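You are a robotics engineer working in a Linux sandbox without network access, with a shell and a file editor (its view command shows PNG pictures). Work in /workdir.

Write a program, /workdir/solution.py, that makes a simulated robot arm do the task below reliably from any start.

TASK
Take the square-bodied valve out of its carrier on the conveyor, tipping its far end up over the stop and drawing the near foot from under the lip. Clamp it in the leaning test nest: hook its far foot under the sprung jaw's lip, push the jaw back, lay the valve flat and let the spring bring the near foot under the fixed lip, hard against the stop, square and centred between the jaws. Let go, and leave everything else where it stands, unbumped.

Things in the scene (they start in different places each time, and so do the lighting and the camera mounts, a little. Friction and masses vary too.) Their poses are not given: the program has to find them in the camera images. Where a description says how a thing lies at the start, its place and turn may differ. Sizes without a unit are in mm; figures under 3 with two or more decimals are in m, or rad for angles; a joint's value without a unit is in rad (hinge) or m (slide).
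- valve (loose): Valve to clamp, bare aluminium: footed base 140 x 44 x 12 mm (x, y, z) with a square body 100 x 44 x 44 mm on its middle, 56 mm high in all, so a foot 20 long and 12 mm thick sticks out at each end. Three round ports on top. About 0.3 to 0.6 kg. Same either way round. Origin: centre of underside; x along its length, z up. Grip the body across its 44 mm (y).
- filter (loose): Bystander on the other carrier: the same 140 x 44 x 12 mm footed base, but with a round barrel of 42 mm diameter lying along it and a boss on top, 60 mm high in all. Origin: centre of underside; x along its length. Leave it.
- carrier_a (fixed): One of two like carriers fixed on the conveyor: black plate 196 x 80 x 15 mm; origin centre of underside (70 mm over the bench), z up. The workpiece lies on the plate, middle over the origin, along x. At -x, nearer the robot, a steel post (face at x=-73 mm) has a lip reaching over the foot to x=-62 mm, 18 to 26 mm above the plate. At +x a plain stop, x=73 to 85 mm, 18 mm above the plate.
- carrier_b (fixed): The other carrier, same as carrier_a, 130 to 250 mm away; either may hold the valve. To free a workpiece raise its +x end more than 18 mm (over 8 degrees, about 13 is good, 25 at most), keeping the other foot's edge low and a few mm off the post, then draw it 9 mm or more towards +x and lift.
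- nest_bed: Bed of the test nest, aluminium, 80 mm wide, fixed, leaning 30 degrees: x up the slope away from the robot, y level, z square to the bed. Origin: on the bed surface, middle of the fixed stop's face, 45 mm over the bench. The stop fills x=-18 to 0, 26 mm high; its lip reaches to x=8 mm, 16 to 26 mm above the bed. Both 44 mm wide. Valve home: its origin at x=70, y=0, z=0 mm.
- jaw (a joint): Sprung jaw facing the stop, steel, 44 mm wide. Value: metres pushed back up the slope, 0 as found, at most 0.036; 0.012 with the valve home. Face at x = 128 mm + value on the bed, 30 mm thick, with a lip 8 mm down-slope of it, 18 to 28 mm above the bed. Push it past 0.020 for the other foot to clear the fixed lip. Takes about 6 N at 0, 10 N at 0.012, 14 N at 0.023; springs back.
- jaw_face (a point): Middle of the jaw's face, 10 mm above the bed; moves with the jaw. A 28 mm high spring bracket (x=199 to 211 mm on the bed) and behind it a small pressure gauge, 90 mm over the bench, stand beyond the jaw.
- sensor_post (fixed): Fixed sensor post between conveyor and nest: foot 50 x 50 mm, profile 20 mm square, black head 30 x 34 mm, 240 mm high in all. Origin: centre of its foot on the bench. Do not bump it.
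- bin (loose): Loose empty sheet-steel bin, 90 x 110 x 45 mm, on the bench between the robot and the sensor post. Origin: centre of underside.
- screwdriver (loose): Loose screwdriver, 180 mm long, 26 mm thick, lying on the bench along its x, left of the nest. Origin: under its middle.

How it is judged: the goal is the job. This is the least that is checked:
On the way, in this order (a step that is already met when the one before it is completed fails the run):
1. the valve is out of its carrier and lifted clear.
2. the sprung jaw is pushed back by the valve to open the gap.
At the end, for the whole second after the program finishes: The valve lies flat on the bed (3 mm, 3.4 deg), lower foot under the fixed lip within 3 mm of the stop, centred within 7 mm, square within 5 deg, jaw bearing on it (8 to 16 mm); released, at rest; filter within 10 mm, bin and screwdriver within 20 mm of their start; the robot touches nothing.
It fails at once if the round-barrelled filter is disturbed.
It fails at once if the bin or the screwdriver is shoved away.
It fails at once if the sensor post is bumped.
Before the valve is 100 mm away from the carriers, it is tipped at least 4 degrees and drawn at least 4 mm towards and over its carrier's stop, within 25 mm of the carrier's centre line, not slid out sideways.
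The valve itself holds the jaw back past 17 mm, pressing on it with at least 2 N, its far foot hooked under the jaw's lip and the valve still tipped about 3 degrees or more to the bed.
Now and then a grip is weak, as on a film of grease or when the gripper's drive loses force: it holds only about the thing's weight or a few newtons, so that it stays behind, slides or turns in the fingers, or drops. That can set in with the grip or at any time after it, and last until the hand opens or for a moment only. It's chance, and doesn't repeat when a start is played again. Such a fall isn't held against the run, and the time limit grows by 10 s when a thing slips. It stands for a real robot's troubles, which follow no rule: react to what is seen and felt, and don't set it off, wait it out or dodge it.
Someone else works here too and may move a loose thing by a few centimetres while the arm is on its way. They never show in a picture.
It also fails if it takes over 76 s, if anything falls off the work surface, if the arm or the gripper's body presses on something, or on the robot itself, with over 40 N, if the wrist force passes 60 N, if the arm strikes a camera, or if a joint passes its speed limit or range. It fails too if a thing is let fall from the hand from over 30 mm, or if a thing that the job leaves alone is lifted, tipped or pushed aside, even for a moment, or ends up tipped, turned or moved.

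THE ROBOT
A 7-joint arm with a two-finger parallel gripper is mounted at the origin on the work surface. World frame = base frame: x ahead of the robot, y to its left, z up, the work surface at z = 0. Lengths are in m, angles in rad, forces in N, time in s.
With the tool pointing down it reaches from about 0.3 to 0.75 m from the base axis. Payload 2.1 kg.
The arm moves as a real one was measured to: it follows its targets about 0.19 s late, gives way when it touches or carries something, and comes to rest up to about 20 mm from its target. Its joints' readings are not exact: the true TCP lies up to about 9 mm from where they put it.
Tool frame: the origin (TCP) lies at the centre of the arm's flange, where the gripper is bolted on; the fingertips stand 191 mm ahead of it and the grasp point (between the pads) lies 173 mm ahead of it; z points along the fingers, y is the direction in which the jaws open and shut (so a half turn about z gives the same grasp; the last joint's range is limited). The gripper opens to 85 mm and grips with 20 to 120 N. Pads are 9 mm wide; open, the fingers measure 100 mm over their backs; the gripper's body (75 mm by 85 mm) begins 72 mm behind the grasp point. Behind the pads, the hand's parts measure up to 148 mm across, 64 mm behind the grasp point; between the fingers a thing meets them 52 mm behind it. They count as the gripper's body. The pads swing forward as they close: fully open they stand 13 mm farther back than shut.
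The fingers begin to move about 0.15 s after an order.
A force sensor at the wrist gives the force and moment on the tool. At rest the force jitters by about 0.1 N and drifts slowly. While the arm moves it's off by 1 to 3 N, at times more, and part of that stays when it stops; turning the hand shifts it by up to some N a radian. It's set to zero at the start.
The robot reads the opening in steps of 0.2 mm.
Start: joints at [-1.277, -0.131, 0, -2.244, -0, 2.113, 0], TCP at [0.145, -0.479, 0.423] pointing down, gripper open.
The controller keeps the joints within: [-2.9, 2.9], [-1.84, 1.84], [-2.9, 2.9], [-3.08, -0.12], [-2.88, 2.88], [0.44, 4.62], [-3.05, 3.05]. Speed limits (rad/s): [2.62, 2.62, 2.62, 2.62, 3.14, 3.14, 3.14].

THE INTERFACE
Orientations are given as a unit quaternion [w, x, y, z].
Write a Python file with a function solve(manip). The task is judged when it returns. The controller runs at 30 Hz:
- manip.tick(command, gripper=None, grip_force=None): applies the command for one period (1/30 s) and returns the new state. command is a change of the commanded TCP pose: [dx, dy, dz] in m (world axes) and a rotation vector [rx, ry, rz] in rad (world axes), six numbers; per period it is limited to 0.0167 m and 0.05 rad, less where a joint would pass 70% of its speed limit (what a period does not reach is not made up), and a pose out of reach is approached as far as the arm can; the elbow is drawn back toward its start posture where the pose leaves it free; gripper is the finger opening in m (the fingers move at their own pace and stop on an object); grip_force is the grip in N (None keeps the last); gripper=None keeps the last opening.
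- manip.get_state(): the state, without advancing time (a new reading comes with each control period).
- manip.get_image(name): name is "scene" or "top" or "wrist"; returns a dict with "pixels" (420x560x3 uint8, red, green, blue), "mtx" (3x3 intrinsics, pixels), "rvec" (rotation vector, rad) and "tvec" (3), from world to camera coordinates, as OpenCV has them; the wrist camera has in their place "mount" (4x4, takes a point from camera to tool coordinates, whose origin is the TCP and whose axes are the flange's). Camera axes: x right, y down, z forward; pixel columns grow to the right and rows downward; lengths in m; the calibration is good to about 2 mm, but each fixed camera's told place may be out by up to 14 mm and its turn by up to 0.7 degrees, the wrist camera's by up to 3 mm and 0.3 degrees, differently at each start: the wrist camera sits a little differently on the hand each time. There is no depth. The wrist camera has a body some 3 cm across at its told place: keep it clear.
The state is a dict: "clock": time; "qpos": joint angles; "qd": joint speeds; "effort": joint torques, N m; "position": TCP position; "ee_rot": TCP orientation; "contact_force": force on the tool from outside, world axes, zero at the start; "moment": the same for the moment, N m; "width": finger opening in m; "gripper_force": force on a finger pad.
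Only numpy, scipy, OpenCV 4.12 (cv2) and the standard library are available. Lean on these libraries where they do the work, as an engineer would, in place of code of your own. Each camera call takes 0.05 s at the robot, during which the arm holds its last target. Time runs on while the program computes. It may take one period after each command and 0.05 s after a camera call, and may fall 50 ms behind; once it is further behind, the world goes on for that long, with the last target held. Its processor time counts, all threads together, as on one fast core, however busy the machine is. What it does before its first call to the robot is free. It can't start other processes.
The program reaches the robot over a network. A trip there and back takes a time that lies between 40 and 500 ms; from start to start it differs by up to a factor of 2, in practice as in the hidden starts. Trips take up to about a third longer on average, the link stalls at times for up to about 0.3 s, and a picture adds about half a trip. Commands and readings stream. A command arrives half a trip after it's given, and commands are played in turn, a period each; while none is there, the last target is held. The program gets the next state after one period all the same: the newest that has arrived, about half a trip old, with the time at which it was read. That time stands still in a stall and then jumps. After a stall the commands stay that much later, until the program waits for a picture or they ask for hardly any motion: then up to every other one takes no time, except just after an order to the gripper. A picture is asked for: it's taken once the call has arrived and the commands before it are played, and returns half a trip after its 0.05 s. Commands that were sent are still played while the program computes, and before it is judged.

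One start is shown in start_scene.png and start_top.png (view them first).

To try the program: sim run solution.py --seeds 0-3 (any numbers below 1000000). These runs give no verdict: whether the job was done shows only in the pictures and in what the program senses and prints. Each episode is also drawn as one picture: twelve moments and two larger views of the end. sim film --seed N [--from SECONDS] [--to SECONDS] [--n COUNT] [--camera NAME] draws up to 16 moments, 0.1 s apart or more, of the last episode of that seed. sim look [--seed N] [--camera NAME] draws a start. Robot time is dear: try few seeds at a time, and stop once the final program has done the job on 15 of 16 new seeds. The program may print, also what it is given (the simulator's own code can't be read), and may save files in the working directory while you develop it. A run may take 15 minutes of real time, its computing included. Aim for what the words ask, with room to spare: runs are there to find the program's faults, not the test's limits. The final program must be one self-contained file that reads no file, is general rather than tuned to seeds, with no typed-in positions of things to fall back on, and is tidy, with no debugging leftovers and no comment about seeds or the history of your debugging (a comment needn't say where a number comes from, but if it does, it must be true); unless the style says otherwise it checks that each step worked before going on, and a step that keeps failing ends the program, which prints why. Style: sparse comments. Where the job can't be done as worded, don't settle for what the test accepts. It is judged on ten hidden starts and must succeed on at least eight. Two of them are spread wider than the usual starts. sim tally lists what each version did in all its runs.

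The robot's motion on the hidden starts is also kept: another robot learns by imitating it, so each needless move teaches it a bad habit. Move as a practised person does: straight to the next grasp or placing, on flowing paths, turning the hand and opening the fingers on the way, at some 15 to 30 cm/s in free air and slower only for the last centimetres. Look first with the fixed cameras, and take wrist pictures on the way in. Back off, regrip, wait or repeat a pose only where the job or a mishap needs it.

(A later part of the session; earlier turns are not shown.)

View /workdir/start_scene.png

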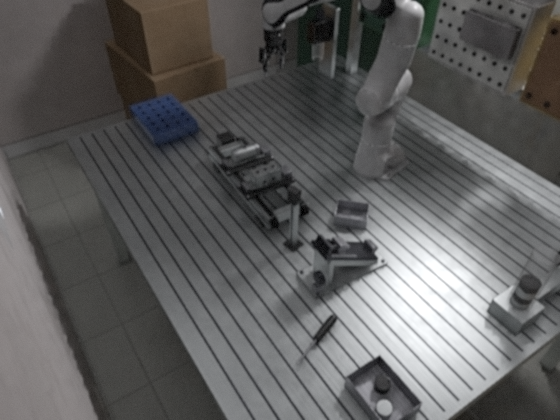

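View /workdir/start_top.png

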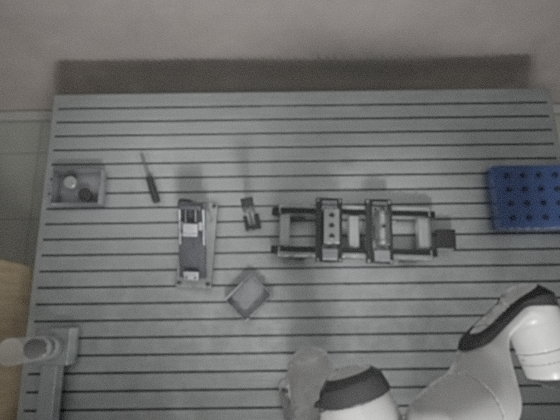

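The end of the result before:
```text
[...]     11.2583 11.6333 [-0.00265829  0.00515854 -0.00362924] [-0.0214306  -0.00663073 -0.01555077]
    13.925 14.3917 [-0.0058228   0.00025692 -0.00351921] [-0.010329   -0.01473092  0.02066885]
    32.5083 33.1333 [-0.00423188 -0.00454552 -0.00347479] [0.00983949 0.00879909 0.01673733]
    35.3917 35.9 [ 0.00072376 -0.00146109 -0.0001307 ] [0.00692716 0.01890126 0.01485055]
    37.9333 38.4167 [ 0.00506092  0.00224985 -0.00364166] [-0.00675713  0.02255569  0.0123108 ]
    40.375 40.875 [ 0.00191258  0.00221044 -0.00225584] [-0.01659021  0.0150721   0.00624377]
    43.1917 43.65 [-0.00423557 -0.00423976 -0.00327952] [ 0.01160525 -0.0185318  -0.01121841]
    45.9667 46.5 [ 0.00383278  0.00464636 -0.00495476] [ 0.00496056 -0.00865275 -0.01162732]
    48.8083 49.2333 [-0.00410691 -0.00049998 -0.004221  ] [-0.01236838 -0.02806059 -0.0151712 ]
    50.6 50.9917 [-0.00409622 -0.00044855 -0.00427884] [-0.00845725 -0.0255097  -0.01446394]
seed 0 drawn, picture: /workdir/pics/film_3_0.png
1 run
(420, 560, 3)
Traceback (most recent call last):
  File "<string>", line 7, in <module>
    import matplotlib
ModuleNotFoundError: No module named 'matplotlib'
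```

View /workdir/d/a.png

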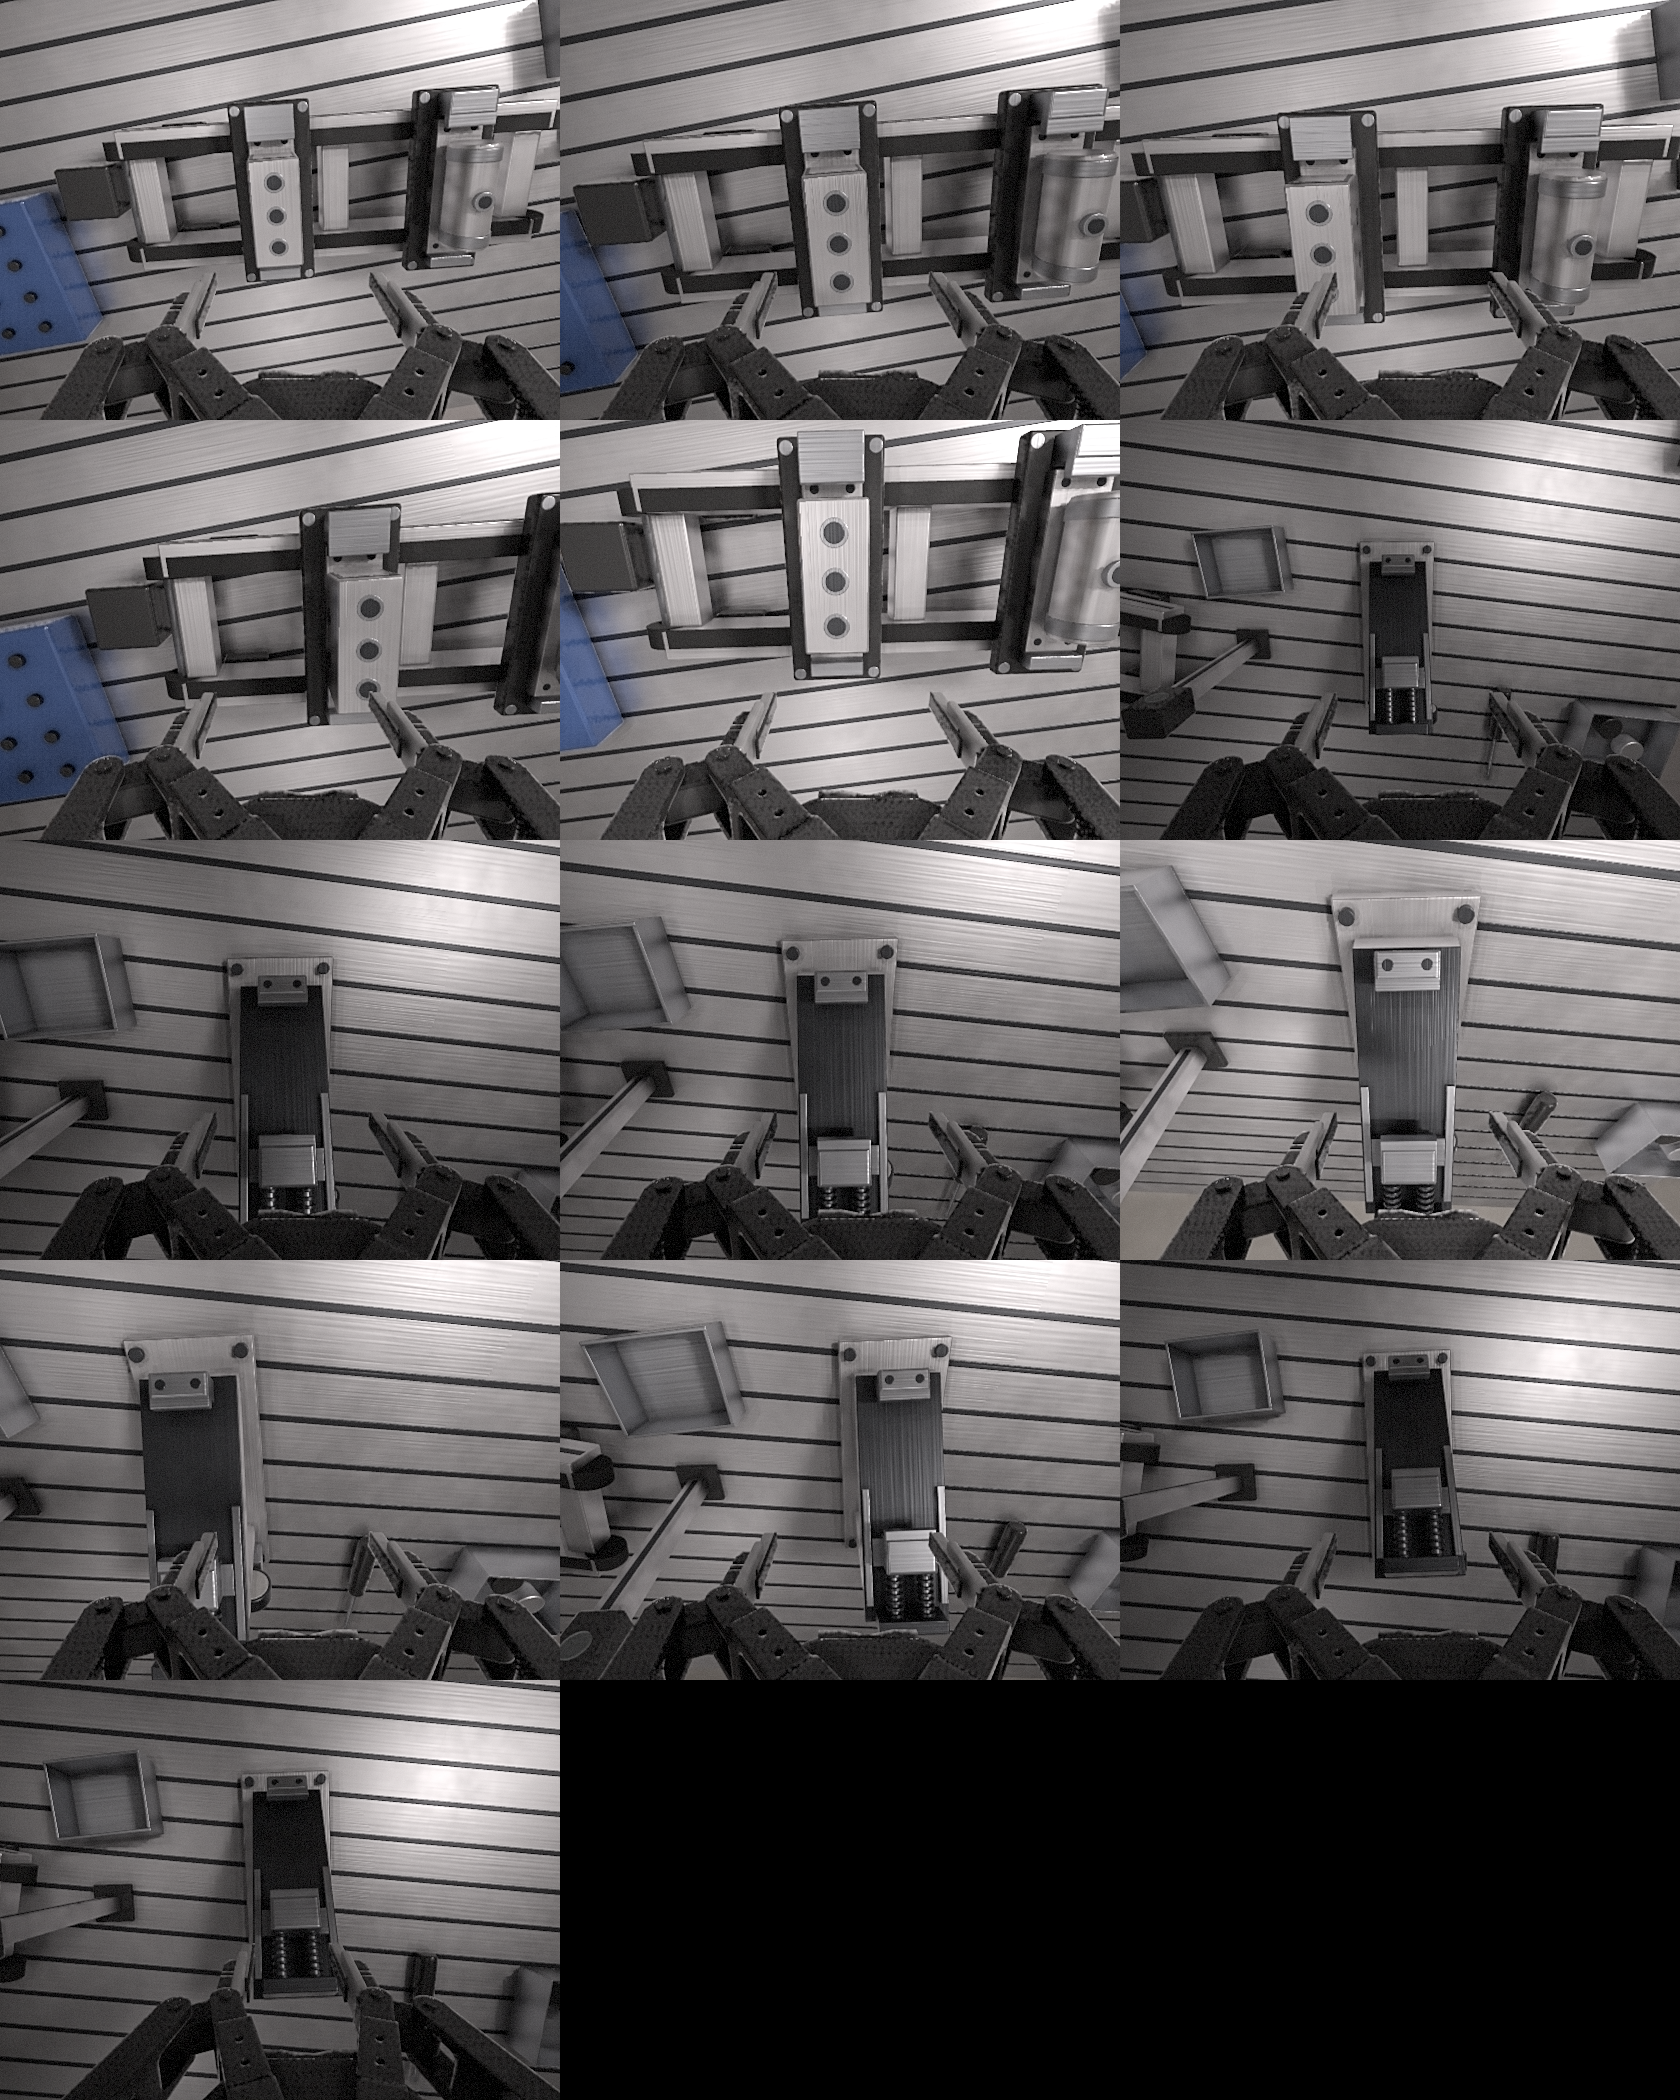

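```bash
cd /workdir; python3 -c "
import pickle,cv2,numpy as np
o=pickle.load(open('d/ex1.pkl','rb')); I=[i[0]['pixels'][:,:,::-1] for i in o['ims']]
def z(i,x,y,w=160,h=400,g=1): return cv2.resize((255*(I[i][y:y+h,x:x+w]/255.)**g).astype('u1'),None,fx=4,fy=4,interpolation=cv2.INTER_CUBIC)
cv2.imwrite('d/a.png',np.hstack([z(4,200,0),z(8,210,20,g=.7),z(10,260,20,g=.7)]))
"
cat > plot.py <<'E'
import cv2,numpy as np
def plot(fn,t,panels,W=1700,H=230):
    out=[];cols=[(0,0,255),(0,150,0),(255,0,0),(0,160,200),(200,0,200),(160,160,0),(0,0,0)]
    t=np.asarray(t)
    for name,Y in panels:
        Y=np.asarray(Y,float).reshape(len(t),-1); im=np.full((H,W,3),255,'u1'); lo,hi=np.nanmin(Y),np.nanmax(Y); hi+=1e-9
        X=(60+(t-t[0])/(t[-1]-t[0])*(W-70))
        fy=lambda y:H-15-(y-lo)/(hi-lo)*(H-30)
        st=10**np.floor(np.log10((hi-lo)/3)); st*=1 if (hi-lo)/st<9 else 2 if (hi-lo)/st<18 else 5
        for y in np.arange(np.ceil(lo/st)*st,hi,st):
            cv2.line(im,(60,int(fy(y))),(W,int(fy(y))),(220,220,220)); cv2.putText(im,'%.4g'%round(y,6),(2,int(fy(y))+4),0,.4,(0,0,0))
        for x in np.arange(np.ceil(t[0]),t[-1]):
            xx=int(60+(x-t[0])/(t[-1]-t[0])*(W-70)); cv2.line(im,(xx,0),(xx,H),(220,220,220)); cv2.putText(im,'%d'%x,(xx,H-2),0,.4,(0,0,0))
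        for k in range(Y.shape[1]):
            ok=np.isfinite(Y[:,k]); cv2.polylines(im,[np.c_[X,fy(Y[:,k])][ok].astype('i4')],False,cols[k%7],1,cv2.LINE_AA)
        cv2.putText(im,name,(70,14),0,.5,(0,0,0)); out.append(im)
    cv2.imwrite(fn,np.vstack(out))
E
cat > an1.py <<'E'
import pickle,numpy as np
from plot import plot
from scipy.spatial.transform import Rotation as Ro
o=pickle.load(open('d/ex1.pkl','rb'));L=o['log']
A=lambda k:np.array([l[k] for l in L])
t=A('clock'); e=(A('position')-A('cp'))*1e3; r=(Ro.from_quat(A('ee_rot'),scalar_first=True)*Ro.from_quat(A('cq'),scalar_first=True).inv()).as_rotvec()
i=(t>16)&(t<29); i0=np.argmax(i)
g=A('position')+Ro.from_quat(A('ee_rot'),scalar_first=True).apply([0,0,.173]); gc=A('cp')+Ro.from_quat(A('cq'),scalar_first=True).apply([0,0,.173])
plot('d/b.png',t[i],[('pos',np.c_[A('position')-A('cp')[i0],A('cp')-A('cp')[i0]][i]*1e3),('grasp',np.c_[g-gc[i0],gc-gc[i0]][i]*1e3),('rot',r[i]),('q',(A('qpos')-A('qpos')[i0])[i]),('eff',(A('effort')-A('effort')[i0])[i]),('F',A('contact_force')[i])])
plot('d/c.png',t,[('e',e),('rot',r),('F',A('contact_force')),('M',A('moment')),('w',A('width')),('dt',np.r_[0,np.diff(t)])])
E
python3 an1.py
```

View /workdir/d/a.png

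View /workdir/d/b.png

View /workdir/d/c.png

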